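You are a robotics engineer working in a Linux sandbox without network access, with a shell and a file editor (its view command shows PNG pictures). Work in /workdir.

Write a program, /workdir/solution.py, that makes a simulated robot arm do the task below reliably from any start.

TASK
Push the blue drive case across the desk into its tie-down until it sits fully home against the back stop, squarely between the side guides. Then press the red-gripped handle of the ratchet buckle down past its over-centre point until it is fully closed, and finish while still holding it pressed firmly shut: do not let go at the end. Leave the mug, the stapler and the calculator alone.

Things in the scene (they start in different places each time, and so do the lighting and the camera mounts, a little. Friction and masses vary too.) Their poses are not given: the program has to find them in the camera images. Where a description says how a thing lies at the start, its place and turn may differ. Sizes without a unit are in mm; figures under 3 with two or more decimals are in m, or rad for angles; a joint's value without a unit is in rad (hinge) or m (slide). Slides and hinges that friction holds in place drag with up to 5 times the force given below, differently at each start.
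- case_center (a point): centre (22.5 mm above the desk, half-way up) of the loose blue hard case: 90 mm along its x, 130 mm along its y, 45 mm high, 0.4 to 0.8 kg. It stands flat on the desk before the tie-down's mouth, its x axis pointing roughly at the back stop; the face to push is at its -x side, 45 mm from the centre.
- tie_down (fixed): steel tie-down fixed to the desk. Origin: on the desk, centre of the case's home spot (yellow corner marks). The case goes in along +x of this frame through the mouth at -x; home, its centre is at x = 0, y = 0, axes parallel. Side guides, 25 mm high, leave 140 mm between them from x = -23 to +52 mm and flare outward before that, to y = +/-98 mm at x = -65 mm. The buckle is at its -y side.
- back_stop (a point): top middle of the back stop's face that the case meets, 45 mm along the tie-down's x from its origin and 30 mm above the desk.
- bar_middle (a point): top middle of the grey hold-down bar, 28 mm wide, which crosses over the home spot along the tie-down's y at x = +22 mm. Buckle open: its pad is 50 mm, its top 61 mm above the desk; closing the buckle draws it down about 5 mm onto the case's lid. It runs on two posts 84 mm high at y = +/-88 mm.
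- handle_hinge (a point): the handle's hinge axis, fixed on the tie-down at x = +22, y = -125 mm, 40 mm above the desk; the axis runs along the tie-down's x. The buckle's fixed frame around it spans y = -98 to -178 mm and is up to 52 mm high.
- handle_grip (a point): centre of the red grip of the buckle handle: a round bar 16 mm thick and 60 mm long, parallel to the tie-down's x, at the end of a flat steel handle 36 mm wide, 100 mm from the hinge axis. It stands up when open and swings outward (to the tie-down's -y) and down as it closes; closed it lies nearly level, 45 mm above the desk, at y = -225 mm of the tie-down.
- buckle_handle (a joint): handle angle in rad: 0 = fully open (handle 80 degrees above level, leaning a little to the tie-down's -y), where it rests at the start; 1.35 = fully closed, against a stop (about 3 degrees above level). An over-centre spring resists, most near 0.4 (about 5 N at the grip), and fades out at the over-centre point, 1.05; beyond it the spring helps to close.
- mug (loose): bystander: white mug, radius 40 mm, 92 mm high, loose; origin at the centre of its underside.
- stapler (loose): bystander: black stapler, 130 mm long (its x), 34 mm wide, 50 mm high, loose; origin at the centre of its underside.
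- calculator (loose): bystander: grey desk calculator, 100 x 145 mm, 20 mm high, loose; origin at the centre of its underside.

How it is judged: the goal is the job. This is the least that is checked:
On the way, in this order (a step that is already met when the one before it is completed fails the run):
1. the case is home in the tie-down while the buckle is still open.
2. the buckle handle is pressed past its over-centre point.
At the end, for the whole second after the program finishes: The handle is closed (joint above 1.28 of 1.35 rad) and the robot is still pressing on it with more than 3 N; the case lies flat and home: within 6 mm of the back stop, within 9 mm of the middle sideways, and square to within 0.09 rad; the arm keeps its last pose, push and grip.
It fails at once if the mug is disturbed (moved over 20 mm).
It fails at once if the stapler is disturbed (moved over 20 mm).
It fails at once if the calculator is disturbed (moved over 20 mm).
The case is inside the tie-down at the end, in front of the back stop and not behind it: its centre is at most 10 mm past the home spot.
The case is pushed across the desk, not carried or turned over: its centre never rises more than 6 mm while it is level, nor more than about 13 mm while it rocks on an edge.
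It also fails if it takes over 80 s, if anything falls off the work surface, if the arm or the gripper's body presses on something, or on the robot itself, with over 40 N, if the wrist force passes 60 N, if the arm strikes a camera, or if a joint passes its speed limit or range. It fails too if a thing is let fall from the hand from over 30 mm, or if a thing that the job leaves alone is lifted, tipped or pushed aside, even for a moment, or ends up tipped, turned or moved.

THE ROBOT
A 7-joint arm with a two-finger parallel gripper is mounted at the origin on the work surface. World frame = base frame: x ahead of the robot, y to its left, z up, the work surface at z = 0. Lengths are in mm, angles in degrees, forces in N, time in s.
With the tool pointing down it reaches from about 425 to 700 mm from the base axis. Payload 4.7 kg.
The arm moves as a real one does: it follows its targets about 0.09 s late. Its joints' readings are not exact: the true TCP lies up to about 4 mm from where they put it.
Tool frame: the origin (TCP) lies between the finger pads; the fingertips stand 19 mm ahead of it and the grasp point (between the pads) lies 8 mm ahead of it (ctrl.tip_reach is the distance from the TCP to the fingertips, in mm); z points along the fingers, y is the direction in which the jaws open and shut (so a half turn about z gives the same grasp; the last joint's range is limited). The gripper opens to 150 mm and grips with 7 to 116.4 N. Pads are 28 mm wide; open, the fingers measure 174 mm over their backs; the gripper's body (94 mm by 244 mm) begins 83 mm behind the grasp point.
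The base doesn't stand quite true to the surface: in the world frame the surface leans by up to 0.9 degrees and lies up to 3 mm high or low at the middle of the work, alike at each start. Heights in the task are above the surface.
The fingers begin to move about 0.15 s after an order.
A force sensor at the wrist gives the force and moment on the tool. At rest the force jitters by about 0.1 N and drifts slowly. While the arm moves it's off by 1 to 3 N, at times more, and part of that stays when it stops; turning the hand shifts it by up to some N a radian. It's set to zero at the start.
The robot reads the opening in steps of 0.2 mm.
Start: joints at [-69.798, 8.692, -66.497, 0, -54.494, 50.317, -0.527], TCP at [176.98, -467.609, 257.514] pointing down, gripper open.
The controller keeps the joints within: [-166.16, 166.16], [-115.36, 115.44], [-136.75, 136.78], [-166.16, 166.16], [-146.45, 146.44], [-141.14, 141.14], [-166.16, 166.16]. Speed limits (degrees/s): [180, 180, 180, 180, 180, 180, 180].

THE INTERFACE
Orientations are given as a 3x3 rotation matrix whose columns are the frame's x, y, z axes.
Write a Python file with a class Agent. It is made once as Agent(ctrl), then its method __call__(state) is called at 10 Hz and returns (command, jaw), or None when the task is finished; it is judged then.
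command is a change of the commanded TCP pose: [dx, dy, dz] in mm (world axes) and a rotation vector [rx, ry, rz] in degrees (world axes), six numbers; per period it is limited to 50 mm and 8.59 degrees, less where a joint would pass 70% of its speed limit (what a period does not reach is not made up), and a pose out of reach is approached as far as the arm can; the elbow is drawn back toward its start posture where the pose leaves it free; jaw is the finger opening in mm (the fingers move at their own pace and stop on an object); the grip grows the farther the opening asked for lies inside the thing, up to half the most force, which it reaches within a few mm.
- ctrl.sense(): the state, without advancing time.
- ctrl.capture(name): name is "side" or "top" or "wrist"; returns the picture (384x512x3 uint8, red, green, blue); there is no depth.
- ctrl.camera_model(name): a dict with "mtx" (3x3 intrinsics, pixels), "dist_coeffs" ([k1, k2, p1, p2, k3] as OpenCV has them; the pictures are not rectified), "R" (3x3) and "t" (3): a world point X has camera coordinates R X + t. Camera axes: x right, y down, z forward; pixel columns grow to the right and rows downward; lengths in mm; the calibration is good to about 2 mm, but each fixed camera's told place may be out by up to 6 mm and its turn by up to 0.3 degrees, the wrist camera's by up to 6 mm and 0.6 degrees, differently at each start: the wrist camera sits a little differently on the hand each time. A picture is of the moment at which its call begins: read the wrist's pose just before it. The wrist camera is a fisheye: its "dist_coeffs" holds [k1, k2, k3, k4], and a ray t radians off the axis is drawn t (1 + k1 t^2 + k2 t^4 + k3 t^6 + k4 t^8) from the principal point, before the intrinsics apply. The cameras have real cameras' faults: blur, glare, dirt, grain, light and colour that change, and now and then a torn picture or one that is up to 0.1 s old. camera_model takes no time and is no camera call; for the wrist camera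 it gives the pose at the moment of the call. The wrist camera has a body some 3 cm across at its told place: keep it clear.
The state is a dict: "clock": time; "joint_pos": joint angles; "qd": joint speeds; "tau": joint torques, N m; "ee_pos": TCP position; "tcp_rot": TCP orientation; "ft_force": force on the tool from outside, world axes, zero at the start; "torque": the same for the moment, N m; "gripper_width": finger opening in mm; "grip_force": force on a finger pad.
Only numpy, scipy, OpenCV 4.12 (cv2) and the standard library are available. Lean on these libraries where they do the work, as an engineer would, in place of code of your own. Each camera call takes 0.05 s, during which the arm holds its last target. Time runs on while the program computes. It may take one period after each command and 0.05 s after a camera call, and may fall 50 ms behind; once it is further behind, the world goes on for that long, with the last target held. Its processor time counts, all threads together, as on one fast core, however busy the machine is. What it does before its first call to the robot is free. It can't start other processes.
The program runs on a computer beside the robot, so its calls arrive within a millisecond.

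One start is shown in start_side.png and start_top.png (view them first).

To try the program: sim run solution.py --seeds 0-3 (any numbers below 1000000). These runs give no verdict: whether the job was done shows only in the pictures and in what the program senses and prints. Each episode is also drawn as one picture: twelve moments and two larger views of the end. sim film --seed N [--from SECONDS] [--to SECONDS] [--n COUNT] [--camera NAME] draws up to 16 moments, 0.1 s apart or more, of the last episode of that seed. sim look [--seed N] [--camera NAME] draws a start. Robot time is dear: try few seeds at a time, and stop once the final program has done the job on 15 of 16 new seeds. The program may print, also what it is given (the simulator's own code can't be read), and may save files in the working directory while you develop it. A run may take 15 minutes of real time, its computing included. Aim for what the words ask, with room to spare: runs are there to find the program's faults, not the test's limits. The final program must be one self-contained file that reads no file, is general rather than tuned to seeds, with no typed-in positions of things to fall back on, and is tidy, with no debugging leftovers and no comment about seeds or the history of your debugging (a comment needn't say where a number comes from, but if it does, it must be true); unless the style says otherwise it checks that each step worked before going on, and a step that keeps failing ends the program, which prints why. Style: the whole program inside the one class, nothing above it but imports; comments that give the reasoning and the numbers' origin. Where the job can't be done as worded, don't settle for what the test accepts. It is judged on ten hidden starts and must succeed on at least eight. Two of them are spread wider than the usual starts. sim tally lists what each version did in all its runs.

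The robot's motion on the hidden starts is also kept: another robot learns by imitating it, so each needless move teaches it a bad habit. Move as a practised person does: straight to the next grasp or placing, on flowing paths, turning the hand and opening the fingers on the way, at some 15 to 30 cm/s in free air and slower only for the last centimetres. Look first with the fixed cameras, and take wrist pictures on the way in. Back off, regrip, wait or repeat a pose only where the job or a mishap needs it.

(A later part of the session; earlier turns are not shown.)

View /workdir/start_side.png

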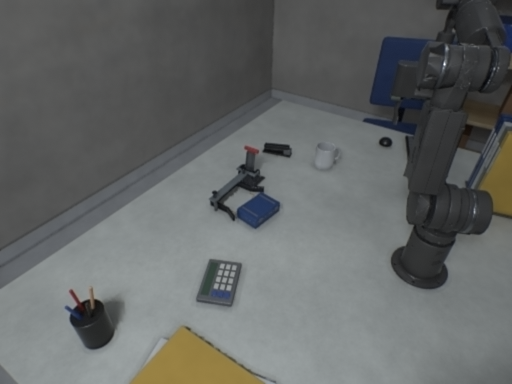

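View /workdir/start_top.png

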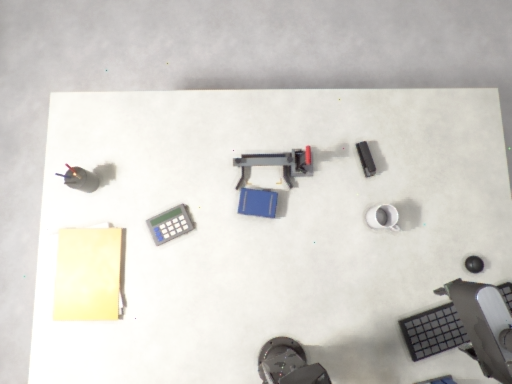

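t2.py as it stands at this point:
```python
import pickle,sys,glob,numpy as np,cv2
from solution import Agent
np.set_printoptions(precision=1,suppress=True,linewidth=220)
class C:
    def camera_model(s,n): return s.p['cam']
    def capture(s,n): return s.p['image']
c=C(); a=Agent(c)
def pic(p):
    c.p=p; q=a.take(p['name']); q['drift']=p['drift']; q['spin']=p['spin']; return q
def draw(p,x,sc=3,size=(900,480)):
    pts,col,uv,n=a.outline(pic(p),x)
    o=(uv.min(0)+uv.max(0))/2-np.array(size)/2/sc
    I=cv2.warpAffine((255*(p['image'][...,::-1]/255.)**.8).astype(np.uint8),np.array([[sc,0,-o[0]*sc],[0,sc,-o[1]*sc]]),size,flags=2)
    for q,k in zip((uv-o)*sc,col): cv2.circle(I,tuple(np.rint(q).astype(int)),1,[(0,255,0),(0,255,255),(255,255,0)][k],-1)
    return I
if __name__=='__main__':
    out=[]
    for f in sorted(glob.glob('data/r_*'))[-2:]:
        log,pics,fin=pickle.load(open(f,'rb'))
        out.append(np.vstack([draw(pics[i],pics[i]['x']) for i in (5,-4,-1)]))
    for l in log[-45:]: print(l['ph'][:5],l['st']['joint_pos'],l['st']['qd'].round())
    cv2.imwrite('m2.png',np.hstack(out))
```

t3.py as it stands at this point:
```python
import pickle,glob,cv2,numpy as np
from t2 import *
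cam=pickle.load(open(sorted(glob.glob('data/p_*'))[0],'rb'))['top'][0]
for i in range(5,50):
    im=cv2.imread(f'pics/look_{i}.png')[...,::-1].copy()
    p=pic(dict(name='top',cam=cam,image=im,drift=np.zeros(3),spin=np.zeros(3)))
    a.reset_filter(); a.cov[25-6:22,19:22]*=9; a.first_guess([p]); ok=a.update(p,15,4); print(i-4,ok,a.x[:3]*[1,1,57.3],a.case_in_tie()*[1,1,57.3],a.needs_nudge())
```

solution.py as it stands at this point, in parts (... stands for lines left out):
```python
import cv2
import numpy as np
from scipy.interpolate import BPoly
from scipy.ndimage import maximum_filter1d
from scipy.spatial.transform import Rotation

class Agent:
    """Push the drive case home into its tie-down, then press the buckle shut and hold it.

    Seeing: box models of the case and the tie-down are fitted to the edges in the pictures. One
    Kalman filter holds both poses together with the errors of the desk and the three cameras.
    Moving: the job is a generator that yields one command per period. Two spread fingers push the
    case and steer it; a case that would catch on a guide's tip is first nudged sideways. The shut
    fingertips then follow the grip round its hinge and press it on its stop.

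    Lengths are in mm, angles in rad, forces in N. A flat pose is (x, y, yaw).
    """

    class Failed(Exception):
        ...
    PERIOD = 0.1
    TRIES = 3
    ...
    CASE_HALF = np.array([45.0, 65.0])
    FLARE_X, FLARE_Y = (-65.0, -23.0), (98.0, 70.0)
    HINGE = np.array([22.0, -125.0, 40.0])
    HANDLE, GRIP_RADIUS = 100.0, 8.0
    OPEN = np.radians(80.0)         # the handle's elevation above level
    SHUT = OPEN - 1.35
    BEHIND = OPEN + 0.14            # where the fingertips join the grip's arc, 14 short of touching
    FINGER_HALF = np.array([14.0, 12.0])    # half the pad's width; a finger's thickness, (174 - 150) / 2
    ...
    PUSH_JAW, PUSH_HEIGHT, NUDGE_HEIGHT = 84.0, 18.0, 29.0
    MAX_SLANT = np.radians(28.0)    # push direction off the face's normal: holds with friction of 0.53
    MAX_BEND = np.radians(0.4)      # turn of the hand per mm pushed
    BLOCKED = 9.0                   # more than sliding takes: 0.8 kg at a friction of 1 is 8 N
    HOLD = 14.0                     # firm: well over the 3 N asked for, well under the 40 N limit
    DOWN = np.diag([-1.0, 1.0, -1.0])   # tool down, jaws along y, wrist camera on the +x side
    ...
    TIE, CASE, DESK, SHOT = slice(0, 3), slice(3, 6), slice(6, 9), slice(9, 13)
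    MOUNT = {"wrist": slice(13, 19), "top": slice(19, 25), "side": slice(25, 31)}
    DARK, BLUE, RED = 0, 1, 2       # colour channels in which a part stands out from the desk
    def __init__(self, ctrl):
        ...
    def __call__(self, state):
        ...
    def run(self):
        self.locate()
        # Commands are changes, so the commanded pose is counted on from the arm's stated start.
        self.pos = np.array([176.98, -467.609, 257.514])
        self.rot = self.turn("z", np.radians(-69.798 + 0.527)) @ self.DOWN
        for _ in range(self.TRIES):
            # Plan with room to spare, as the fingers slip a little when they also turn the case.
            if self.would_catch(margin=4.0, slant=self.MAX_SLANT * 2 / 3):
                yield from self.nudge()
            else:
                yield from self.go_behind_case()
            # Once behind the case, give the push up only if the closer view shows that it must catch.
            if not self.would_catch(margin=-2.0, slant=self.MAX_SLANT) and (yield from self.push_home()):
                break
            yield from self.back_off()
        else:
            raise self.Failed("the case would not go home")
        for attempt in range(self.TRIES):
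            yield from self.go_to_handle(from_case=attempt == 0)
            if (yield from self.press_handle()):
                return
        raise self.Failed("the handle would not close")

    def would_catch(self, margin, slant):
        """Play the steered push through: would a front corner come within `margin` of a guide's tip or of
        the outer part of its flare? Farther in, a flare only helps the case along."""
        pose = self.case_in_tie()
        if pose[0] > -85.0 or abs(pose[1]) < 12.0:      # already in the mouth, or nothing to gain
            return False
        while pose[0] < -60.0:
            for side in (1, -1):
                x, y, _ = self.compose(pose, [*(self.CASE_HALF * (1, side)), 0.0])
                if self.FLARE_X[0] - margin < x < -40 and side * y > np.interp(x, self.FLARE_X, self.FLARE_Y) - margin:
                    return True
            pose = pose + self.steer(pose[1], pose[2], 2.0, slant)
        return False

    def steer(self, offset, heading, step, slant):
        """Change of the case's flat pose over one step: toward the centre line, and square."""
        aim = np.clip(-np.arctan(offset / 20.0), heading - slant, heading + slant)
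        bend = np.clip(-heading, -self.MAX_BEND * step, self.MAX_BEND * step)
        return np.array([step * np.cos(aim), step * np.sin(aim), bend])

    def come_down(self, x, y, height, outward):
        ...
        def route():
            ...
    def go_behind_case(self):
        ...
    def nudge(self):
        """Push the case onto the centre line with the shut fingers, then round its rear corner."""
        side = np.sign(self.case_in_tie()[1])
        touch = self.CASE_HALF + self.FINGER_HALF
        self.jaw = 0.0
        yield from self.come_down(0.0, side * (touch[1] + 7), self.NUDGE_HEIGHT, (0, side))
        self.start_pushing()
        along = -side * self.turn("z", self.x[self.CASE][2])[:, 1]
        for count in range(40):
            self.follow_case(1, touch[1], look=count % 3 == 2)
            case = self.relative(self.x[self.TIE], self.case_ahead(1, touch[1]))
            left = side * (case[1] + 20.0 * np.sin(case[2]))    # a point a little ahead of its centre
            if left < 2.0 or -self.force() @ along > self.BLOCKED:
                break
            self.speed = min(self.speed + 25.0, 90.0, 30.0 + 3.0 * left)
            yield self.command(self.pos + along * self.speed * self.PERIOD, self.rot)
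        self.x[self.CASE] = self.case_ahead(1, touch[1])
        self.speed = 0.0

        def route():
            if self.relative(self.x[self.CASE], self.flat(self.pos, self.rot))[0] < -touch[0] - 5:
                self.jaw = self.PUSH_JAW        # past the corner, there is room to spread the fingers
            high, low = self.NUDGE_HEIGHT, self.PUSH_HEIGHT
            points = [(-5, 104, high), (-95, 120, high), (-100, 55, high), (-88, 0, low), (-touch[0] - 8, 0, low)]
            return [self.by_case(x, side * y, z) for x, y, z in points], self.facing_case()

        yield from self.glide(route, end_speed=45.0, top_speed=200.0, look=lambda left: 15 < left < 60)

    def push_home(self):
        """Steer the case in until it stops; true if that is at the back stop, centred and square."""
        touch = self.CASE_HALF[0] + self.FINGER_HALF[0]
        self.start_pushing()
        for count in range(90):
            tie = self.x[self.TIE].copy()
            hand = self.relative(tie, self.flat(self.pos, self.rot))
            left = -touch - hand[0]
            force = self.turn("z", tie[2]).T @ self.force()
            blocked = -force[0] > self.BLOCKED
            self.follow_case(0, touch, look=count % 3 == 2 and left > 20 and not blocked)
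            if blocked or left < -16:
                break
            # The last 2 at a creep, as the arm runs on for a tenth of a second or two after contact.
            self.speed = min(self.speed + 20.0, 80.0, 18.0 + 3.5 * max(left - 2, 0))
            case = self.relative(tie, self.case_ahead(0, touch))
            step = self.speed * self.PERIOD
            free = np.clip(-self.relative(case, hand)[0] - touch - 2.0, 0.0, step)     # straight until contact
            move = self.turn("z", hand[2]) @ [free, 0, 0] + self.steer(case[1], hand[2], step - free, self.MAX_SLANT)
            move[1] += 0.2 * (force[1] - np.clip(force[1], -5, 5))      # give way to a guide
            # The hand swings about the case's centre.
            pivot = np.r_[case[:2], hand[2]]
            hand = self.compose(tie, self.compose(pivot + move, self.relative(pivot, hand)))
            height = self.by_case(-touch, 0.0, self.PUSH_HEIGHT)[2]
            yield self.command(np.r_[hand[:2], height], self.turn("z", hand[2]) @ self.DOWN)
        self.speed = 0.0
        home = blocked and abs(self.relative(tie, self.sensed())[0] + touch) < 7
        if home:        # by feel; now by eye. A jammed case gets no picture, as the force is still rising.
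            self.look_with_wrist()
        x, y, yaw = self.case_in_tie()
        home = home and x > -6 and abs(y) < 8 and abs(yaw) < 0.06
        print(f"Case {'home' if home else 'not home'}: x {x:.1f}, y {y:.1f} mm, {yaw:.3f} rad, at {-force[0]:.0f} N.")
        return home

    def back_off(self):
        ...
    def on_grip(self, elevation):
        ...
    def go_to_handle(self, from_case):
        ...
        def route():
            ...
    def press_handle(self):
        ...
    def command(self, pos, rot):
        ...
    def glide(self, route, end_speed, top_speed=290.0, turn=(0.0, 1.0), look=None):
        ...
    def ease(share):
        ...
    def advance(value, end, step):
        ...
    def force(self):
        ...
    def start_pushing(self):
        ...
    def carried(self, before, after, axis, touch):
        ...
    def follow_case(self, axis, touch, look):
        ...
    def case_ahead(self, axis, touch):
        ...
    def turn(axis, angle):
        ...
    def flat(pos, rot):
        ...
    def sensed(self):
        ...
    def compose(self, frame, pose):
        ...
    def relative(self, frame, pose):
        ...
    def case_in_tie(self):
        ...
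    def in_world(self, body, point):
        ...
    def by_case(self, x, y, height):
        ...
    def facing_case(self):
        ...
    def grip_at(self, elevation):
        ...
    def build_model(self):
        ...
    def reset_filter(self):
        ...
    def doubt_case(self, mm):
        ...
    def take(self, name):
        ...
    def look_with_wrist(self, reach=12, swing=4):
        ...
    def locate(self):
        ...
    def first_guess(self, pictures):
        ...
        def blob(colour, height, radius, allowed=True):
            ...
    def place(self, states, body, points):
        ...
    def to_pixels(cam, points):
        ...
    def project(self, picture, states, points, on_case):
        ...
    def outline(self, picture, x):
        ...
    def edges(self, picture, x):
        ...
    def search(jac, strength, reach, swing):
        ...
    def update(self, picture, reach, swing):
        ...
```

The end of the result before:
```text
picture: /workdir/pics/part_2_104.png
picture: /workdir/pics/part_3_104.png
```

```bash
cd /workdir; cat solution.py devtail.py > dev.py; sim run dev.py --seeds 104-104; python3 ana.py 1 v | cut -c1-190 | grep -v back_off; cat > t4.py <<'E'
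from t2 import *
log,pics,fin=pickle.load(open(sorted(glob.glob('data/r_*'))[-1],'rb'))
I=[int(v) for v in sys.argv[1:]]
o=[draw(pics[i],pics[i]['x'],4,(900,560)) for i in I]
cv2.imwrite('m2.png',np.vstack([np.hstack(o[k:k+2]) for k in range(0,len(o),2)]))
print([(i,round(p['st']['clock'],1),p['ok']) for i,p in enumerate(pics)])
E
python3 t4.py 3 5 6 7 8 -1
```

View /workdir/m2.png

```text
seed 104: ran (12.18 s, 0.08 s of it while the program computed)
  peaks (forces smoothed over 0.04 s; joint_speed as a share of its limit): {'wrist_N': 31.48, 'joint_speed': 0.25}
  printed:
    Case not home: x -66.2, y 1.2 mm, 0.012 rad, at 19 N.
    Case not home: x -61.8, y 1.6 mm, 0.045 rad, at 12 N.
    Case not home: x -61.2, y 1.0 mm, 0.062 rad, at 11 N.
    Stopped: the case would not go home
    623_140
seed 104 drawn, picture: /workdir/pics/film_24_104.png
1 run
1799219501_623_140.pkl start [-126.1   24.8   -3.3] end [-62.2   0.7   4.9] tip [-144.7   -1.8   61.5] F [-0.1 -0.3 -0.3] latF 2.1 rej 0 / 17
0.00 go_behind_ca [-353.9 -661.5  257.5] [-353.8 -662.1  248.5] -60.5 F [0. 0. 0.] case [-126.1   24.8   -3.3] (True, array([ 0.7, -2.5,  0.2]), np.float64(0.0))
0.28 go_behind_ca [-351.2 -648.8  257.5] [-353.6 -662.   248.9] -60.6 F [ 0.8 -0.9  0.8] case [-126.1   24.8   -3.3] 
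0.38 go_behind_ca [-347.2 -629.8  257.4] [-354.4 -658.5  252.6] -61.0 F [ 1.3 -2.1  3.8] case [-126.1   24.8   -3.3] 
0.48 go_behind_ca [-341.8 -604.7  257.3] [-355.7 -647.2  254.7] -61.3 F [-1.1 -1.6  3. ] case [-126.1   24.8   -3.3] 
0.58 go_behind_ca [-335.9 -576.9  257.1] [-347.6 -625.   255.5] -60.4 F [ 1.8 -0.3  2.5] case [-126.1   24.8   -3.3] 
0.68 go_behind_ca [-330.1 -549.6  256.8] [-341.1 -598.8  255.8] -59.0 F [ 1.1 -1.6  2.4] case [-126.1   24.8   -3.3] 
2.78 go_behind_ca [-216.3   -7.4  158.7] [-230.6  -49.8  187.1] -3.7 F [0.  0.1 3.6] case [-126.1   24.8   -3.3] 
2.88 go_behind_ca [-212.7    8.6  134.9] [-226.   -26.   170.8] -3.6 F [ 0.5 -0.3  3.4] case [-126.1   24.8   -3.3] 
2.98 go_behind_ca [-210.    18.3  110.6] [-220.4   -2.9  153.5] -3.2 F [-1.8  3.7  3.9] case [-126.1   24.8   -3.3] 
3.08 go_behind_ca [-207.9   23.3   88.6] [-215.4   12.3  131.3] -3.2 F [-0.6  0.3  2.4] case [-126.1   24.6   -3.1] (True, array([1.9, 2.1, 0.4]), np.float64(-0.01))
3.23 go_behind_ca [-204.5   27.2   71.1] [-214.9   19.5  106.7] -3.3 F [-1.9 -2.   8.6] case [-126.1   24.6   -3.1] 
3.33 go_behind_ca [-202.3   28.1   56.4] [-208.1   26.3   86.2] -3.2 F [0.7 0.8 2.3] case [-126.1   24.7   -3.1] (True, array([-0.1, -0.1,  0.1]), np.float64(-0.01))
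3.48 go_behind_ca [-200.    27.9   45.9] [-206.8   26.8   68.2] -3.1 F [-2.1 -1.3  5. ] case [-126.1   24.7   -3.1] 
3.58 go_behind_ca [-197.5   27.9   40. ] [-202.9   29.3   54.4] -2.9 F [ 0.9 -0.   0.5] case [-126.1   24.7   -3.1] 
3.68 go_behind_ca [-194.    27.7   37.4] [-199.7   29.9   45. ] -2.8 F [ 0.9 -0.4  2.4] case [-126.1   24.7   -3.1] 
3.78 push_home    [-187.5   27.    37.4] [-197.3   29.1   39.4] -2.8 F [0. 0. 0.] case [-126.1   24.7   -3.1] 
3.88 push_home    [-180.7   19.8   37.4] [-195.5   26.8   34.7] -2.8 F [-0.6 -0.1 -0.2] case [-126.1   24.7   -3.1] 
3.98 push_home    [-173.7   16.1   37.6] [-191.4   22.7   33.8] -1.9 F [-0.8 -0.2  0.1] case [-127.3   24.8   -3.2] (True, array([-1. ,  0.6, -0.1]), np.float64(0.02))
4.13 push_home    [-166.6   12.4   37.7] [-179.4   15.    34.5] -0.3 F [-2.   1.8 -0.3] case [-119.4   20.8   -2.2] 
4.23 push_home    [-159.5    8.6   37.7] [-175.7   10.8   35.3] 0.3 F [-2.4 -1.3 -0.9] case [-115.8   17.2   -1.6] 
4.33 push_home    [-152.4    4.9   37.6] [-168.1   10.4   36.1] 0.4 F [-1.3 -0.8 -1. ] case [-113.4   20.9   -0.1] (True, array([-4.7,  4.7,  1.4]), np.float64(0.01))
4.48 push_home    [-145.4    1.2   37.7] [-159.4    8.8   37.3] 0.6 F [-2.6  1.3 -0.4] case [-104.8   19.5    0.1] 
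4.58 push_home    [-138.3   -2.6   37.7] [-152.1    4.9   37.3] 0.4 F [-0.4 -0.1 -0.9] case [-97.4  15.4  -0. ] 
4.68 push_home    [-130.9   -5.6   37.7] [-144.4    0.9   37.6] 0.3 F [-1.6  1.3 -0.9] case [-89.8  12.   -0.1] (True, array([-0.1,  0.8,  0. ]), np.float64(0.0))
4.83 push_home    [-123.2   -7.6   37.8] [-135.9   -4.6   37.9] 0.1 F [-2.5 -0.5  1.6] case [-81.3   6.3  -0.4] 
4.93 push_home    [-115.3   -8.9   37.8] [-130.    -5.6   37.8] 0.2 F [-3.3  1.7  1.2] case [-75.4   5.4  -0.2] 
5.03 push_home    [-107.3   -9.9   37.9] [-122.    -8.    37.8] 0.3 F [-3.1 -2.1  4. ] case [-67.5   3.7   0.4] (True, array([0.3, 0.7, 0.5]), np.float64(0.0))
6.08 go_behind_ca [-144.7  -10.7   96.6] [-144.3  -10.9   84.7] 0.1 F [ 0.3 -0.5 -0.2] case [-64.2   1.5   3.1] (True, array([ 2. , -0. ,  2.4]), np.float64(0.02))
6.23 go_behind_ca [-144.6   -9.5  111.4] [-144.2  -10.8   89.5] 0.1 F [-0.3 -0.1 -2.3] case [-64.2   1.5   3.1] 
6.33 go_behind_ca [-145.5   -4.2  107.3] [-144.8  -10.7   99.3] 0.2 F [ 0.3 -1.2 -1.6] case [-64.2   1.5   3.1] 
6.43 go_behind_ca [-145.8   -3.3   85.6] [-143.2   -8.3  111.3] 0.8 F [-0.3 -1.6  5. ] case [-64.4   1.3   3.2] (True, array([-0.1, -0. ,  0. ]), np.float64(0.01))
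6.58 go_behind_ca [-145.    -3.    67.4] [-145.    -4.5  109.2] 1.9 F [-1.1 -1.9  7. ] case [-64.4   1.3   3.2] 
6.68 go_behind_ca [-142.9   -2.8   53.3] [-142.    -0.8   89.6] 2.8 F [-0.2  1.  -0.1] case [-64.4   1.4   3.2] (True, array([ 0.1, -0. ,  0. ]), np.float64(-0.01))
6.83 go_behind_ca [-139.5   -2.7   43.6] [-145.5   -3.4   68.4] 3.2 F [-3.5 -2.9  3.9] case [-64.4   1.4   3.2] 
6.93 go_behind_ca [-136.    -2.5   39.2] [-141.6   -1.3   53.8] 3.3 F [ 0.6  0.1 -1.1] case [-64.4   1.4   3.2] 
7.03 go_behind_ca [-132.1   -2.3   37.9] [-139.1   -0.7   44.1] 3.5 F [-1.2 -0.4 -0.7] case [-64.4   1.4   3.2] 
7.13 push_home    [-125.7   -1.8   38. ] [-136.2   -1.4   38. ] 3.4 F [0. 0. 0.] case [-64.4   1.4   3.2] 
7.23 push_home    [-117.8    0.9   38. ] [-136.    -3.8   34.3] 3.3 F [-1.6 -0.5 -1. ] case [-64.4   1.4   3.2] 
7.33 push_home    [-109.8   -0.    38. ] [-127.3   -2.4   35.4] 2.2 F [-1.  -0.3 -0.1] case [-64.3   1.7   3.3] (True, array([0.2, 0.3, 0.1]), np.float64(0.01))
8.38 go_behind_ca [-145.1   -1.    94.6] [-145.2   -1.1   82.7] 0.0 F [-1.4 -0.6  0.1] case [-63.    1.1   4.3] (True, array([-1.2, -0.4,  1.7]), np.float64(0.01))
8.53 go_behind_ca [-144.8   -1.5  109.4] [-144.8   -0.9   87.5] 0.0 F [-0.6 -0.  -1.1] case [-63.    1.1   4.3] 
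8.63 go_behind_ca [-144.2   -4.3  108.2] [-145.3   -1.1   97.3] 0.3 F [-1.3 -0.4 -0.5] case [-63.    1.1   4.3] 
8.73 go_behind_ca [-144.3   -4.8   86.5] [-143.4   -0.3  109.7] 1.3 F [-1.1  0.5  4.4] case [-63.2   0.9   4.4] (True, array([-0.1, -0.1,  0. ]), np.float64(0.01))
8.88 go_behind_ca [-143.5   -5.    68.3] [-143.4   -2.8  108.7] 2.7 F [-0.8 -1.1  5.5] case [-63.2   0.9   4.4] 
8.98 go_behind_ca [-141.5   -4.9   53.9] [-142.5   -2.7   90.2] 3.8 F [-1.2  0.6 -1.2] case [-63.2   0.9   4.4] (True, array([ 0.2, -0.2,  0. ]), np.float64(-0.01))
9.13 go_behind_ca [-138.1   -4.8   44. ] [-143.    -4.2   69.8] 4.4 F [-1.5 -1.3  3.7] case [-63.2   0.9   4.4] 
9.23 go_behind_ca [-134.4   -4.5   39.3] [-140.8   -4.1   54.7] 4.5 F [-0.9  0.3 -0.1] case [-63.2   0.9   4.4] 
9.33 go_behind_ca [-130.5   -4.2   37.9] [-137.8   -4.7   44.6] 4.4 F [-0.9  0.   0.1] case [-63.2   0.9   4.4] 
9.43 push_home    [-124.    -3.7   38. ] [-134.1   -4.7   38.2] 4.4 F [0. 0. 0.] case [-63.2   0.9   4.4] 
9.53 push_home    [-116.2   -0.7   38. ] [-132.6   -5.9   34.4] 4.4 F [-0.6 -0.7 -0.9] case [-63.2   0.9   4.4] 
9.63 push_home    [-108.3   -0.3   38. ] [-125.3   -4.6   35.4] 3.3 F [ 0.3 -1.3 -0.1] case [-63.1   1.    4.3] (True, array([ 0.3,  0. , -0.1]), np.float64(0.01))
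10.68              [-144.1   -2.6   86.1] [-144.7   -1.8   82.7] 0.1 F [-0.  -0.3 -0.3] case [-62.2   0.7   4.9] (True, array([-1.1, -0.2,  1.3]), np.float64(0.01))
[(0, 0.0, True), (1, 0.0, True), (2, 3.1, True), (3, 3.3, True), (4, 4.0, True), (5, 4.3, True), (6, 4.7, True), (7, 5.0, True), (8, 6.1, True), (9, 6.4, True), (10, 6.7, True), (11, 7.3, True), (12, 8.4, True), (13, 8.7, True), (14, 9.0, True), (15, 9.6, True), (16, 10.7, True)]
```

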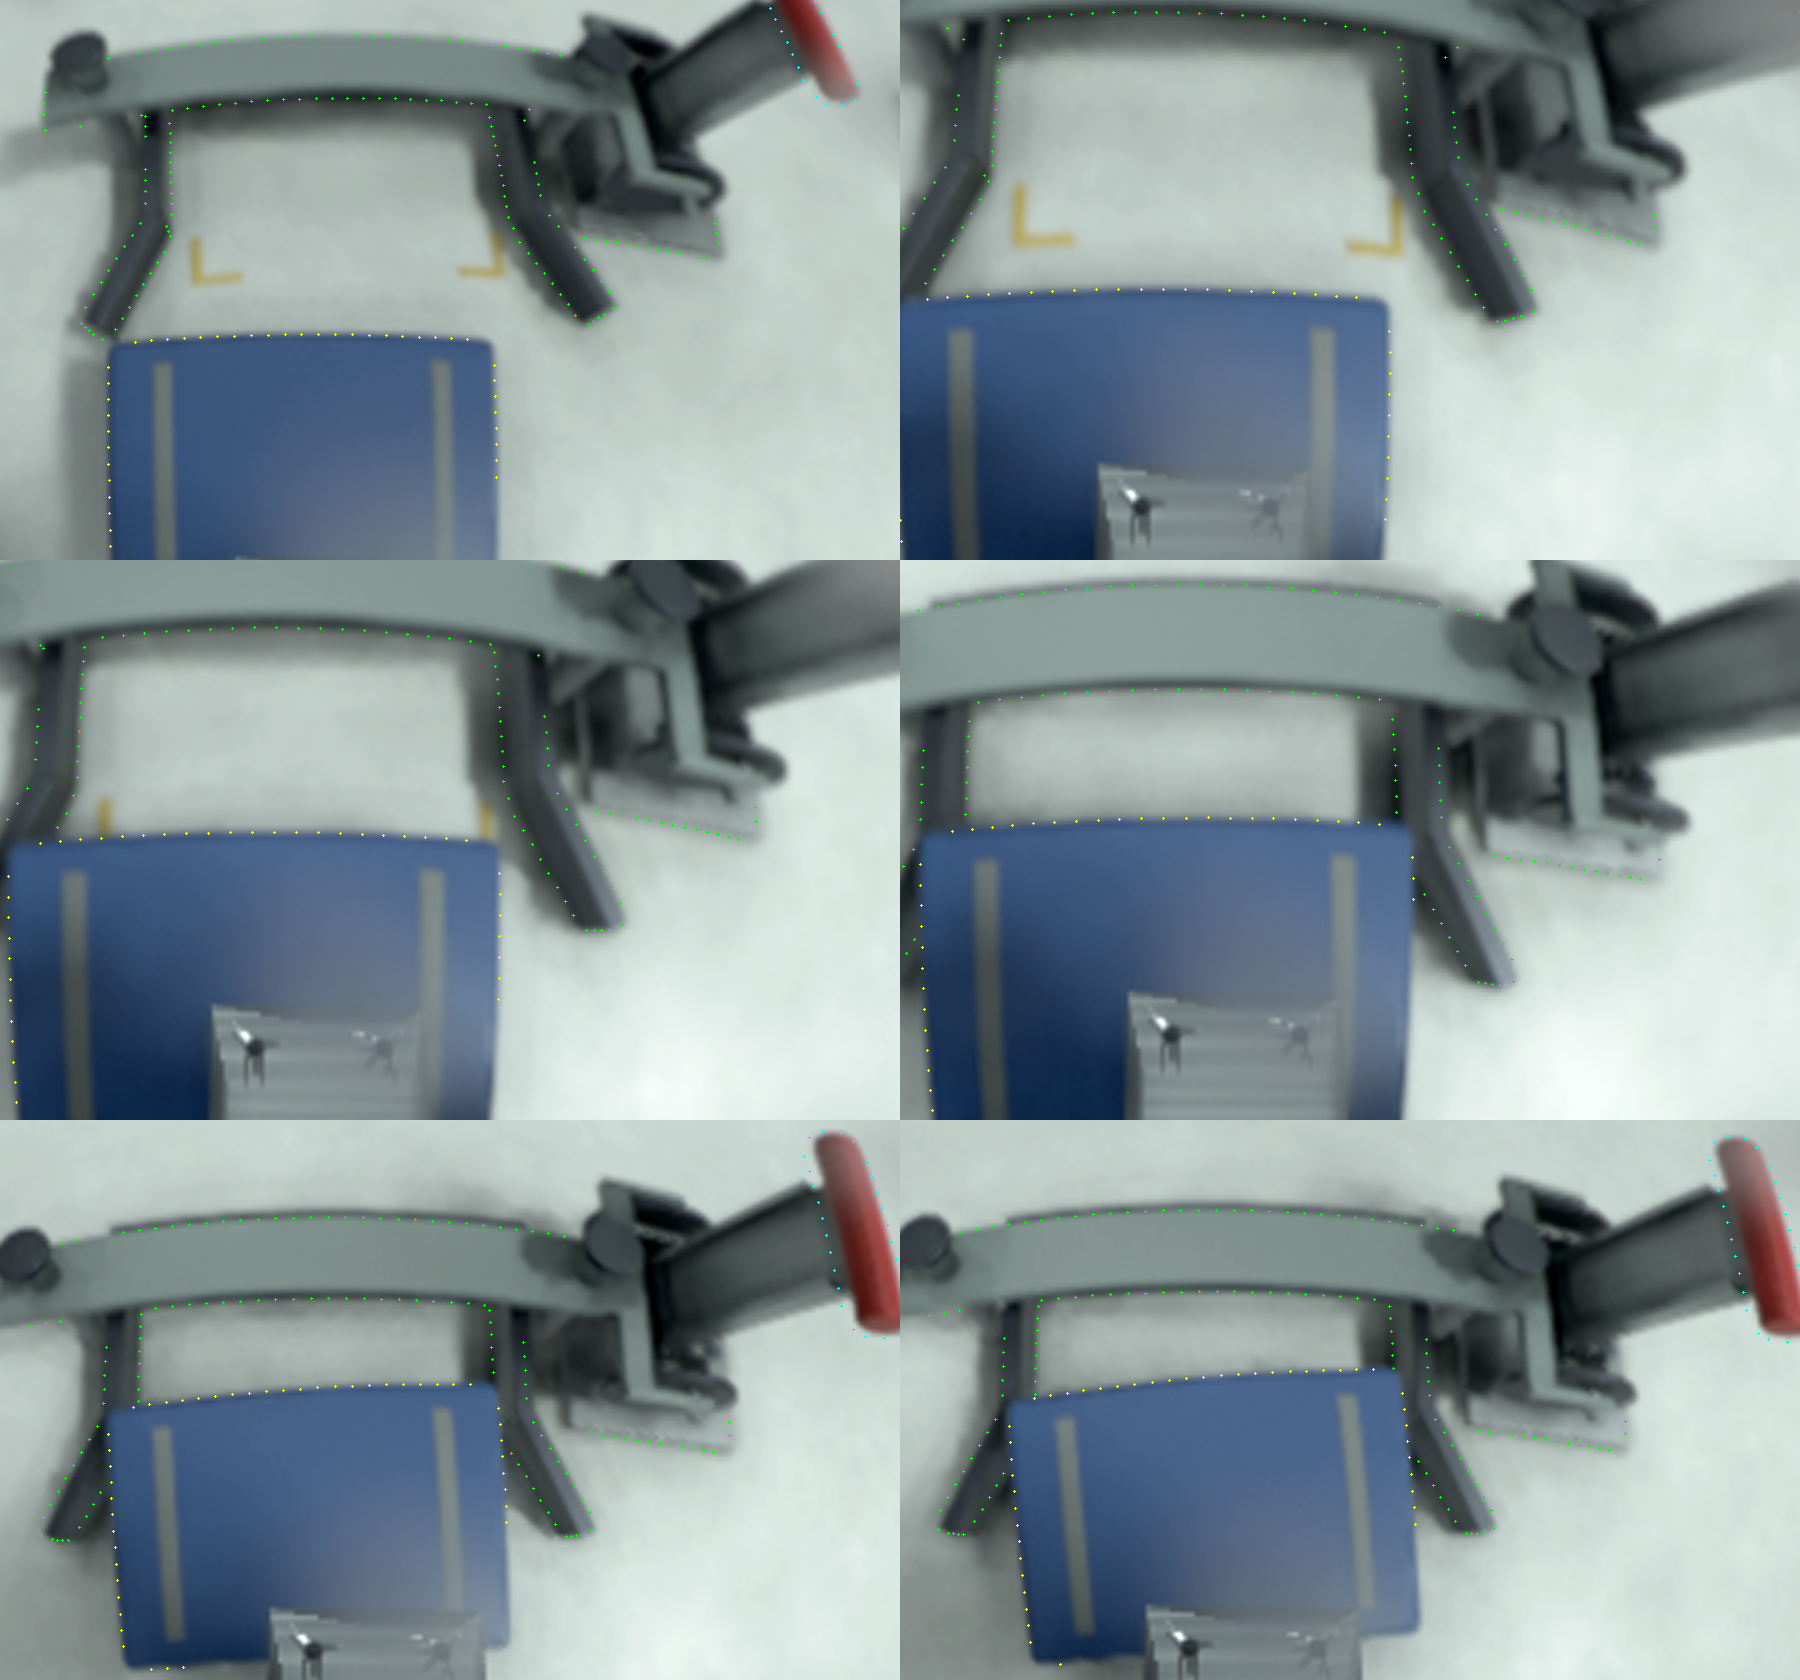

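```bash
cd /workdir; python3 - <<'E'
s=open('solution.py').read()
def R(a,b):
    global s
    assert s.count(a)==1,a
    s=s.replace(a,b)
i=s.index("            # Plan with room to spare"); j=s.index("            yield from self.back_off()")
s=s[:i]+'''            # Plan with room to spare, as the fingers slip a little when they also turn the case.
            if self.at_throat() or self.would_catch(margin=4.0, slant=0.8 * self.MAX_SLANT):
                yield from self.nudge()
            else:
                yield from self.go_behind_case()
            # Once behind the case, give the push up only if the closer view shows that it must catch.
            if not self.would_catch(margin=-2.0, slant=self.MAX_SLANT) and (yield from self.push_home()):
                break
'''+s[j:]
i=s.index("    def would_catch("); j=s.index("    def steer(")
s=s[:i]+'''    def at_throat(self):
        """Is the case's front near x = -23, where the flares join the straight guides? A corner that
        rides a flare can snag on that joint, and only a push from the side frees it."""
        return -85.0 < self.case_in_tie()[0] < -55.0

    def would_catch(self, margin, slant):
        """Play the steered push through: would a front corner come within `margin` of a guide's tip,
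        or within half of that at the throat?"""
        pose = self.case_in_tie()
        if pose[0] > -85.0 or abs(pose[1]) < 12.0:      # already in the mouth, or nothing to gain
            return False
        room = np.array(self.FLARE_Y) - (margin, margin / 2)
        while pose[0] < -55.0:
            for side in (1, -1):
                x, y, _ = self.compose(pose, [*(self.CASE_HALF * (1, side)), 0.0])
                if x > self.FLARE_X[0] - margin and side * y > np.interp(x, self.FLARE_X, room):
                    return True
            pose = pose + self.steer(pose[1], pose[2], 2.0, slant)
        return False

'''+s[j:]
R('''toward the centre line, and square."""
        aim = np.clip(-np.arctan(offset / 20.0)''','''toward the centre line, and square. It aims
        only 10 ahead, just over a period's travel, so as to be centred before the throat."""
        aim = np.clip(-np.arctan(offset / 10.0)''')
i=s.index("        side = np.sign(self.case_in_tie()[1])"); j=s.index("        self.speed = 0.0\n\n        def route():\n            if self.relative")
s=s[:i]+'''        # Centred is a point `ahead` of the case's centre; the tapered fingers meet it `touch` from its centre.
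        if self.at_throat():        # higher, to be sure of clearing the flare; slowly, for a few mm only
            height, ahead, touch, top_speed = self.NUDGE_HEIGHT + 6, self.CASE_HALF[0], 71.0, 20.0
        else:
            height, ahead, touch, top_speed = self.NUDGE_HEIGHT, 15.0, 75.0, 90.0
        clear = self.CASE_HALF + self.FINGER_HALF
        side = np.sign(self.compose(self.case_in_tie(), [ahead, 0, 0])[1])
        self.jaw = 0.0
        yield from self.come_down(0.0, side * (clear[1] + 7), height, (0, side))
        self.start_pushing()
        along = -side * self.turn("z", self.x[self.CASE][2])[:, 1]
        for count in range(40):
            self.follow_case(1, touch, look=count % 3 == 2)
            case = self.relative(self.x[self.TIE], self.case_ahead(1, touch))
            left = side * self.compose(case, [ahead, 0, 0])[1]
            if left < 1.0 or -self.force() @ along > self.BLOCKED:
                break
            self.speed = min(self.speed + 25.0, top_speed, 25.0 + 3.5 * left)
            yield self.command(self.pos + along * self.speed * self.PERIOD, self.rot)
        self.x[self.CASE] = self.case_ahead(1, touch)
'''+s[j:]
R("< -touch[0] - 5:","< -clear[0] - 5:")
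R("""            high, low = self.NUDGE_HEIGHT, self.PUSH_HEIGHT
            points = [(-5, 104, high), (-95, 120, high), (-100, 55, high), (-88, 0, low), (-touch[0] - 8, 0, low)]
""","""            low = self.PUSH_HEIGHT
            points = [(-5, 104, height), (-95, 120, height), (-100, 55, height), (-88, 0, low), (-clear[0] - 8, 0, low)]
""")
R("a case that would catch on a guide's tip is first nudged sideways.","a case that would catch on a guide is first nudged sideways.")
open('solution.py','w').write(s)
E
cat > faults.py <<'E'

_B2=Agent
class Agent(_B2):
    nb=0
    def would_catch(s,**k): return s.nb>0 and super().would_catch(**k)
    def back_off(s):
        s.nb+=1; yield from super().back_off()
    def steer(s,o,*a): return super().steer(o/2.5 if s.nb==0 else o,*a)
E
sed -i 's/a.needs_nudge()/a.would_catch(4,.8*a.MAX_SLANT)/' t3.py; python3 t3.py | awk '{print $1,$NF}' | tr '\n' ' '
cat solution.py devtail.py faults.py > devf.py; sim run devf.py --seeds 104-104; python3 ana.py 1 v | cut -c1-170 | grep -v "go_to_h\|press_h\|go_behind_ca "; cat solution.py devtail.py > dev.py; sim run dev.py --seeds 104-104;  python3 ana.py 1 v | cut -c1-170 | grep "push_home"
```

```text
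1 False 2 False 3 False 4 False 5 False 6 False 7 True 8 False 9 True 10 True 11 True 12 True 13 True 14 False 15 True 16 False 17 False 18 False 19 False 20 True 21 False 22 True 23 True 24 False 25 False 26 False 27 True 28 False 29 True 30 True 31 True 32 True 33 False 34 True 35 True 36 False 37 False 38 True 39 False 40 True 41 False 42 True 43 True 44 True 45 True seed 104: ran (17.68 s, 0.08 s of it while the program computed)
  peaks (forces smoothed over 0.04 s; joint_speed as a share of its limit): {'wrist_N': 32.6, 'joint_speed': 0.47}
  printed:
    Case not home: x -66.4, y 1.7 mm, 0.009 rad, at 20 N.
    Case home: x -0.3, y 0.6 mm, 0.006 rad, at 10 N.
    Buckle held shut: 11 N, 0.7 mm above the expected stop.
    623_140
seed 104 drawn, picture: /workdir/pics/film_25_104.png
1 run
1799219579_623_140.pkl start [-126.1   24.8   -3.3] end [-0.3  0.6  0.3] tip [  21.  -221.    53.2] F [-0.3  3.4 11.4] latF 2.4 rej 0 / 19
3.78 push_home    [-188.1   26.6   37.4] [-197.9   28.5   39.4] -2.7 F [0. 0. 0.] case [-126.1   24.7   -3.1] 
3.88 push_home    [-181.3   19.3   37.4] [-196.1   26.3   34.7] -2.7 F [-0.6 -0.1 -0.2] case [-126.1   24.7   -3.1] 
3.98 push_home    [-174.2   15.6   37.6] [-192.    22.2   33.8] -1.7 F [-0.8 -0.2  0.1] case [-127.3   24.8   -3.2] (True, array([-1. ,  0.6, -0.1]), np.float64(0.02))
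4.13 push_home    [-167.1   11.9   37.7] [-179.9   14.5   34.5] -0.1 F [-2.   1.8 -0.3] case [-119.4   20.8   -2.2] 
4.23 push_home    [-160.1    8.2   37.7] [-176.3   10.3   35.3] 0.4 F [-2.4 -1.3 -0.9] case [-115.8   17.2   -1.6] 
4.33 push_home    [-153.     4.5   37.6] [-168.6   10.    36.1] 0.5 F [-1.3 -0.8 -1. ] case [-113.4   20.9   -0.1] (True, array([-4.7,  4.7,  1.4]), np.float64(0.01))
4.48 push_home    [-145.9    0.8   37.7] [-160.     8.4   37.3] 0.7 F [-2.6  1.3 -0.4] case [-104.8   19.5    0.1] 
4.58 push_home    [-138.6   -2.5   37.7] [-152.6    4.5   37.3] 0.6 F [-0.4 -0.2 -0.9] case [-97.4  15.4  -0. ] 
4.68 push_home    [-131.    -5.1   37.7] [-144.9    0.6   37.5] 0.5 F [-1.6  1.1 -1. ] case [-89.8  12.   -0.1] (True, array([-0.1,  0.8,  0. ]), np.float64(0.0))
4.83 push_home    [-123.3   -6.9   37.8] [-136.2   -4.3   37.9] 0.2 F [-2.5 -0.7  1.5] case [-81.1   6.9  -0.3] 
4.93 push_home    [-115.4   -8.2   37.9] [-130.1   -5.1   37.8] 0.4 F [-3.2  1.7  1. ] case [-75.    6.2  -0.2] 
5.03 push_home    [-107.4   -9.2   37.9] [-122.7   -7.8   37.8] 0.5 F [-4.1 -2.4  3.7] case [-67.7   3.9   0.2] (True, array([0.1, 0.3, 0.3]), np.float64(0.0))
5.18 back_off/bac [-125.3  -10.3   38.1] [-121.3  -10.3   38.1] 0.8 F [-20.   -2.   18.3] case [-66.4   1.7   0.5] 
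5.28 back_off/bac [-131.6  -10.4   39.5] [-120.8  -11.8   38.2] 0.8 F [-13.9  -4.   12.6] case [-66.4   1.7   0.5] 
5.38 back_off/bac [-139.8  -10.4   49.3] [-122.   -10.6   39. ] 0.2 F [-0.6 -1.1 -1.1] case [-66.4   1.7   0.5] 
5.48 back_off/bac [-143.7  -10.4   63.7] [-125.   -9.   43.] 0.1 F [ 1.9  0.5 -1.3] case [-66.4   1.7   0.5] 
5.58 back_off/bac [-144.9  -10.4   74.6] [-136.9  -10.8   53.2] 0.1 F [-0.5 -0.7 -1.6] case [-66.4   1.7   0.5] 
5.68 back_off/bac [-145.2  -10.4   81.1] [-142.4  -10.8   64.9] 0.2 F [-0.1 -0.7  1.6] case [-66.4   1.7   0.5] 
5.78 back_off/bac [-145.3  -10.4   83.1] [-147.5  -12.2   72.6] 0.2 F [-0.8 -0.2  0.1] case [-66.4   1.7   0.5] 
5.88 back_off/bac [-145.3  -10.4   85.1] [-146.6  -11.4   79.4] 0.2 F [0.2 0.1 1.3] case [-66.4   1.7   0.5] 
5.98 back_off/bac [-145.3  -10.4   88.1] [-144.9  -10.5   82.2] 0.2 F [ 0.1 -0.2 -0.5] case [-66.4   1.7   0.5] 
6.08 nudge/come_d [-144.2   -8.7   96.2] [-144.9  -10.4   84.7] 0.2 F [ 0.3 -0.5 -0.2] case [-64.8   2.    2.6] (True, array([1.8, 0. , 2.1]), np.float64(0.01))
6.23 nudge/come_d [-138.6   -0.6  107.4] [-145.1  -10.2   89.5] 0.2 F [-0.9 -0.6 -1.9] case [-64.8   2.    2.6] 
6.33 nudge/come_d [-128.1   14.7  118.1] [-145.1   -8.7   99.5] 0.2 F [-2.5 -2.7 -2.2] case [-64.8   2.    2.6] 
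6.43 nudge/come_d [-113.2   36.6  126.5] [-135.5   -0.7  113.6] 0.1 F [-0.5 -1.8  1.5] case [-64.8   2.    2.6] 
6.53 nudge/come_d [-97.2  60.4 129.3] [-124.    10.9  123.7] 0.2 F [-1.8 -4.3  0.8] case [-64.8   2.    2.6] 
6.63 nudge/come_d [-83.3  81.5 122.7] [-108.8   34.9  131.4] 0.9 F [ 0.2 -3.2  2. ] case [-64.8   2.    2.6] 
6.73 nudge/come_d [-75.2  93.7 105.9] [-92.6  59.4 132.4] 1.6 F [-0.9  1.8  2.6] case [-64.9   1.8   2.5] (True, array([ 0.1,  0.2, -0.1]), np.float64(0.0))
6.88 nudge/come_d [-72.   97.4  87.9] [-83.9  84.2 123.2] 2.7 F [-7.9 -1.4  6. ] case [-64.9   1.8   2.5] 
6.98 nudge/come_d [-71.   96.7  73. ] [-74.7  93.8 106.2] 2.7 F [2.1 1.4 0.6] case [-65.1   1.9   2.4] (True, array([-0.1,  0.4, -0.2]), np.float64(-0.0))
7.13 nudge/come_d [-70.6  94.3  62.6] [-69.8  98.4  90.9] 2.7 F [-0.5 -1.   3.4] case [-65.1   1.9   2.4] 
7.23 nudge/come_d [-70.4  90.6  57.4] [-68.3  99.2  76.7] 2.7 F [-0.4  0.1 -1. ] case [-65.1   1.9   2.4] 
7.33 nudge/come_d [-70.2  86.3  55.7] [-72.3  94.9  64.8] 2.7 F [-1.   0.2 -1.5] case [-65.1   1.9   2.4] 
7.43 nudge        [-70.1  84.3  55.7] [-71.6  90.6  58.8] 2.6 F [0. 0. 0.] case [-65.1   1.9   2.4] 
7.53 nudge        [-70.   82.3  55.7] [-70.9  86.2  54.5] 2.5 F [-0.1 -0.5 -0.7] case [-65.1   1.9   2.4] 
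7.63 nudge        [-69.9  80.3  55.7] [-69.8  83.   52.9] 2.4 F [ 0.2 -0.5 -0.7] case [-68.9   2.2   3. ] (True, array([-3.4,  1. ,  0.6]), np.float64(0.0))
7.78 nudge        [-69.8  78.3  55.7] [-68.1  80.2  54.1] 2.3 F [ 0.  -0.2 -0.2] case [-68.9   2.2   3. ] 
7.88 nudge        [-69.8  76.3  55.7] [-68.   79.1  55. ] 2.4 F [-0.1 -0.   0. ] case [-68.9   2.2   3. ] 
7.98 nudge        [-69.7  74.3  55.7] [-68.2  77.8  55.5] 2.5 F [-0.5  0.7 -0.2] case [-69.4   2.3   3.5] (True, array([-0.3,  0.2,  0.5]), np.float64(0.01))
8.13 nudge        [-69.6  72.3  55.7] [-68.5  77.4  55.7] 2.6 F [ 0.3  0.6 -0.3] case [-69.4   2.3   3.5] 
8.23 nudge        [-69.5  70.3  55.7] [-69.9  76.9  55.9] 2.8 F [-0.4  1.5  0.1] case [-69.4   2.3   3.5] 
8.33 nudge        [-69.4  68.4  55.7] [-69.7  74.1  55.9] 2.7 F [-0.5  0.6 -0.1] case [-70.3  -0.3   4. ] (True, array([-1. , -2.2,  0.5]), np.float64(0.02))
8.48 nudge/glide  [-72.9  73.8  55.7] [-69.4  70.8  55.9] 2.6 F [-0.2  1.2 -0.2] case [-70.4  -3.8   3.9] 
8.58 nudge/glide  [-82.9  81.9  55.6] [-69.5  69.1  55.9] 2.5 F [0.1 0.2 0.4] case [-70.4  -3.8   3.9] 
8.68 nudge/glide  [-101.3   88.1   55.4] [-70.9  69.   55.7] 1.8 F [1.5 0.5 0.1] case [-70.4  -3.8   3.9] 
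8.78 nudge/glide  [-121.2   87.8   54.8] [-82.4  74.5  55.3] 1.8 F [ 1.2 -1.4 -0.1] case [-70.4  -3.8   3.9] 
8.88 nudge/glide  [-139.5   80.1   53.7] [-105.    86.    55.1] 2.6 F [ 2.7 -2.3 -0.4] case [-70.4  -3.8   3.9] 
8.98 nudge/glide  [-152.8   65.6   51.7] [-126.2   87.2   54.9] 3.2 F [-0.3  0.9  0.3] case [-70.4  -3.8   3.9] 
9.08 nudge/glide  [-159.4   47.    49. ] [-143.    77.7   53.8] 3.3 F [ 0.8 -0.8 -0.7] case [-70.4  -3.8   3.9] 
9.18 nudge/glide  [-159.9   27.4   45.7] [-156.8   64.2   52.1] 3.8 F [-0.8  0.1  0.5] case [-70.4  -3.8   3.9] 
9.28 nudge/glide  [-156.2   11.4   42.5] [-164.2   44.6   49.3] 4.0 F [-1.7  1.5  2.2] case [-66.   -5.5   3.5] (True, array([ 3.9, -2.4, -0.4]), np.float64(0.01))
9.43 nudge/glide  [-146.    -1.3   39.9] [-159.2   20.6   45.6] 3.5 F [-0.6  0.4  0.7] case [-66.   -5.5   3.5] 
9.53 nudge/glide  [-140.1   -7.1   38.4] [-152.5    8.1   42.8] 3.5 F [-0.2  0.2 -1.2] case [-65.9  -5.7   3.4] (True, array([ 0.1, -0.6, -0. ]), np.float64(0.01))
9.68 nudge/glide  [-135.8   -9.2   37.9] [-144.7   -7.7   41. ] 3.1 F [ 0.6 -1.6  0.5] case [-65.9  -5.7   3.4] 
9.78 nudge/glide  [-133.5   -9.3   37.8] [-143.5   -9.2   36.6] 3.2 F [-1.   0.8 -1.2] case [-65.9  -5.7   3.4] 
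9.88 push_home    [-127.    -8.9   37.9] [-139.2  -11.    36.2] 3.2 F [0. 0. 0.] case [-65.9  -5.7   3.4] 
9.98 push_home    [-120.2   -1.5   37.9] [-133.7   -9.7   36.9] 3.3 F [-1.3  1.1  0.3] case [-65.9  -5.7   3.4] 
10.08 push_home    [-113.     2.3   37.9] [-126.7   -7.    37.3] 2.6 F [-1.1 -0.1  0.4] case [-65.5  -7.1   3.6] (True, array([ 0.3, -1.5,  0.2]), np.float64(-0.0))
10.23 push_home    [-105.     3.2   38. ] [-118.6   -2.    37.4] 0.4 F [-1.1  1.1  0.5] case [-59.3  -5.    1.9] 
10.33 push_home    [-97.    3.4  38. ] [-113.3    1.7   37.2] -0.4 F [-2.6 -0.4  0.7] case [-54.   -2.1   1.1] 
10.43 push_home    [-89.3   5.2  38. ] [-105.2    5.9   37.5] -0.1 F [-0.6  0.8 -0.6] case [-50.3   0.2  -0.2] (True, array([-4.7, -1.7, -1.7]), np.float64(-0.0))
10.58 push_home    [-81.3   5.5  38.1] [-98.    8.6  37.9] 0.3 F [-3.   0.8  0.9] case [-43.1   3.3   0.2] 
10.68 push_home    [-73.3   5.6  38.2] [-89.5   8.9  37.9] 0.3 F [-1.5  1.9 -0.4] case [-34.6   3.5   0.1] 
10.78 push_home    [-67.2   5.6  38.3] [-80.4   7.9  38. ] 0.1 F [-1.5  1.3 -0.3] case [-25.5   2.4   0. ] 
10.88 push_home    [-63.3   5.6  38.4] [-72.4   6.8  38.1] 0.0 F [-1.1  1.1 -1. ] case [-17.5   1.2  -0.1] 
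10.98 push_home    [-60.7   5.6  38.5] [-66.6   6.1  38.1] -0.0 F [-0.6  1.7 -0.6] case [-11.7   0.4  -0.2] 
11.08 push_home    [-58.9   5.6  38.6] [-63.    5.7  38.2] -0.1 F [-1.6  1.6 -1. ] case [-8.1  0.1 -0.2] 
11.18 push_home    [-57.1   5.6  38.6] [-60.7   5.6  38.3] -0.0 F [-1.5  1.7 -1.3] case [-5.8 -0.  -0.2] 
11.28 push_home    [-55.3   5.6  38.6] [-58.9   5.7  38.4] -0.0 F [-1.3  1.2 -0.8] case [-4.   0.  -0.2] 
11.38 push_home    [-53.5   5.6  38.6] [-57.1   5.8  38.5] -0.0 F [-1.8  1.5 -1. ] case [-2.2  0.2 -0.1] 
11.48 push_home    [-51.7   5.6  38.7] [-55.4   5.8  38.6] 0.1 F [-2.9  0.9 -0.2] case [-0.5  0.3 -0. ] 
11.58 push_home    [-49.9   5.6  38.7] [-54.9   5.4  38.6] 0.6 F [-5.5  1.7  2.6] case [0.1 0.4 0.4] 
16.23              [  21.  -220.7   71.3] [  21.  -218.4   74.4] -89.8 F [-0.8  3.4 11.4] case [-0.3  0.6  0.3] 
seed 104: ran (12.53 s, 0.08 s of it while the program computed)
  peaks (forces smoothed over 0.04 s; joint_speed as a share of its limit): {'wrist_N': 16.06, 'joint_speed': 0.49}
  printed:
    Case home: x -0.2, y 0.2 mm, 0.001 rad, at 10 N.
    Buckle held shut: 12 N, 0.8 mm above the expected stop.
    623_140
seed 104 drawn, picture: /workdir/pics/film_26_104.png
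1 run
     [('go_behind_case', 0.0), ('push_home', 3.8), ('go_to_handle', 6.6), ('press_handle', 8.7), ('', 11.1)] desk [ 1.5  0.7 -0. ] mount [-0.8  0.1 -3.8] dTie [3.  2.4 0.
3.78 push_home    [-187.8   27.1   37.4] [-197.5   29.2   39.4] -2.8 F [0. 0. 0.] case [-126.1   24.7   -3.1] 
3.88 push_home    [-180.9   19.9   37.4] [-195.7   26.9   34.7] -2.8 F [-0.6 -0.1 -0.2] case [-126.1   24.7   -3.1] 
3.98 push_home    [-173.9   16.2   37.6] [-191.7   22.8   33.8] -1.9 F [-0.8 -0.2  0.1] case [-127.3   24.8   -3.2] (True, array([-1. ,  0.6, -0.1]), np.float64(0.02))
4.13 push_home    [-166.8   12.5   37.7] [-179.6   15.1   34.5] -0.3 F [-2.   1.8 -0.3] case [-119.4   20.8   -2.2] 
4.23 push_home    [-159.7    8.7   37.7] [-175.9   10.9   35.3] 0.3 F [-2.4 -1.3 -0.9] case [-115.8   17.2   -1.6] 
4.33 push_home    [-152.6    5.    37.6] [-168.3   10.5   36.1] 0.4 F [-1.3 -0.8 -1. ] case [-113.4   20.9   -0.1] (True, array([-4.7,  4.7,  1.4]), np.float64(0.01))
4.48 push_home    [-145.6    1.3   37.7] [-159.7    8.9   37.3] 0.6 F [-2.6  1.3 -0.4] case [-104.8   19.5    0.1] 
4.58 push_home    [-138.5   -2.4   37.7] [-152.3    5.    37.3] 0.5 F [-0.4 -0.1 -0.9] case [-97.4  15.4  -0. ] 
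4.68 push_home    [-131.4   -6.2   37.7] [-144.6    1.    37.6] 0.3 F [-1.6  1.3 -0.9] case [-89.8  12.   -0.1] (True, array([-0.1,  0.8,  0. ]), np.float64(0.0))
4.83 push_home    [-124.1   -9.5   37.8] [-136.2   -4.5   37.9] 0.1 F [-2.4 -0.1  1.3] case [-81.4   6.2  -0.3] 
4.93 push_home    [-116.2  -10.4   37.8] [-130.5   -6.4   37.8] 0.3 F [-2.8  1.4  1. ] case [-75.8   4.5  -0.2] 
5.03 push_home    [-108.2  -11.1   37.9] [-122.3   -9.7   37.8] 0.1 F [-1.1 -0.9  1. ] case [-67.6   1.6  -0.2] (True, array([0.2, 0.5, 0.1]), np.float64(0.01))
5.18 push_home    [-100.2  -11.2   38. ] [-113.9  -11.4   37.9] 0.1 F [-2.8 -0.5  1.7] case [-59.1  -0.2  -0.2] 
5.28 push_home    [-92.2 -11.2  38.1] [-107.2  -10.9   37.8] 0.2 F [-3.  -0.7  0.3] case [-52.5   0.4  -0.1] 
5.38 push_home    [-84.2 -11.3  38.1] [-98.4 -11.1  37.8] 0.1 F [-1.3 -0.8 -0.4] case [-44.    0.5  -0.2] (True, array([-0.1,  0.1, -0.1]), np.float64(0.01))
5.53 push_home    [-76.2 -11.4  38.2] [-90.2 -11.6  38. ] 0.1 F [-2.8 -1.   1. ] case [-35.8  -0.   -0.3] 
5.63 push_home    [-69.4 -11.5  38.3] [-82.8 -11.3  38. ] 0.1 F [-1.2 -0.4  0.4] case [-28.5   0.2  -0.2] 
5.73 push_home    [-64.9 -11.5  38.4] [-74.5 -11.4  38.1] 0.1 F [-1.3 -0.4 -0.1] case [-20.1   0.1  -0.3] 
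5.83 push_home    [-62.  -11.5  38.4] [-68.3 -11.6  38.1] 0.0 F [-0.3 -0.1 -0.1] case [-13.9  -0.1  -0.3] 
5.93 push_home    [-60.1 -11.5  38.5] [-64.3 -11.7  38.1] 0.0 F [-1.  -0.  -0.6] case [-9.9 -0.2 -0.3] 
6.03 push_home    [-58.3 -11.5  38.5] [-61.7 -11.7  38.2] 0.1 F [-0.7 -0.3 -0.8] case [-7.3 -0.2 -0.3] 
6.13 push_home    [-56.5 -11.5  38.5] [-59.9 -11.7  38.2] 0.1 F [-1.1 -0.5 -1.1] case [-5.5 -0.2 -0.3] 
6.23 push_home    [-54.7 -11.5  38.5] [-58.1 -11.6  38.3] 0.1 F [-1.6 -0.3 -1.2] case [-3.7 -0.2 -0.3] 
6.33 push_home    [-52.9 -11.5  38.6] [-56.2 -11.6  38.4] 0.1 F [-1.1 -0.4 -1. ] case [-1.8 -0.1 -0.3] 
6.43 push_home    [-51.1 -11.5  38.6] [-54.9 -11.7  38.5] 0.1 F [-3.3 -0.1  1.1] case [-0.5 -0.2 -0.2] 
6.53 push_home    [-49.3 -11.5  38.6] [-54.7 -11.9  38.5] 0.2 F [-7.2 -0.8  4.2] case [-0.4 -0.3 -0.1]
```

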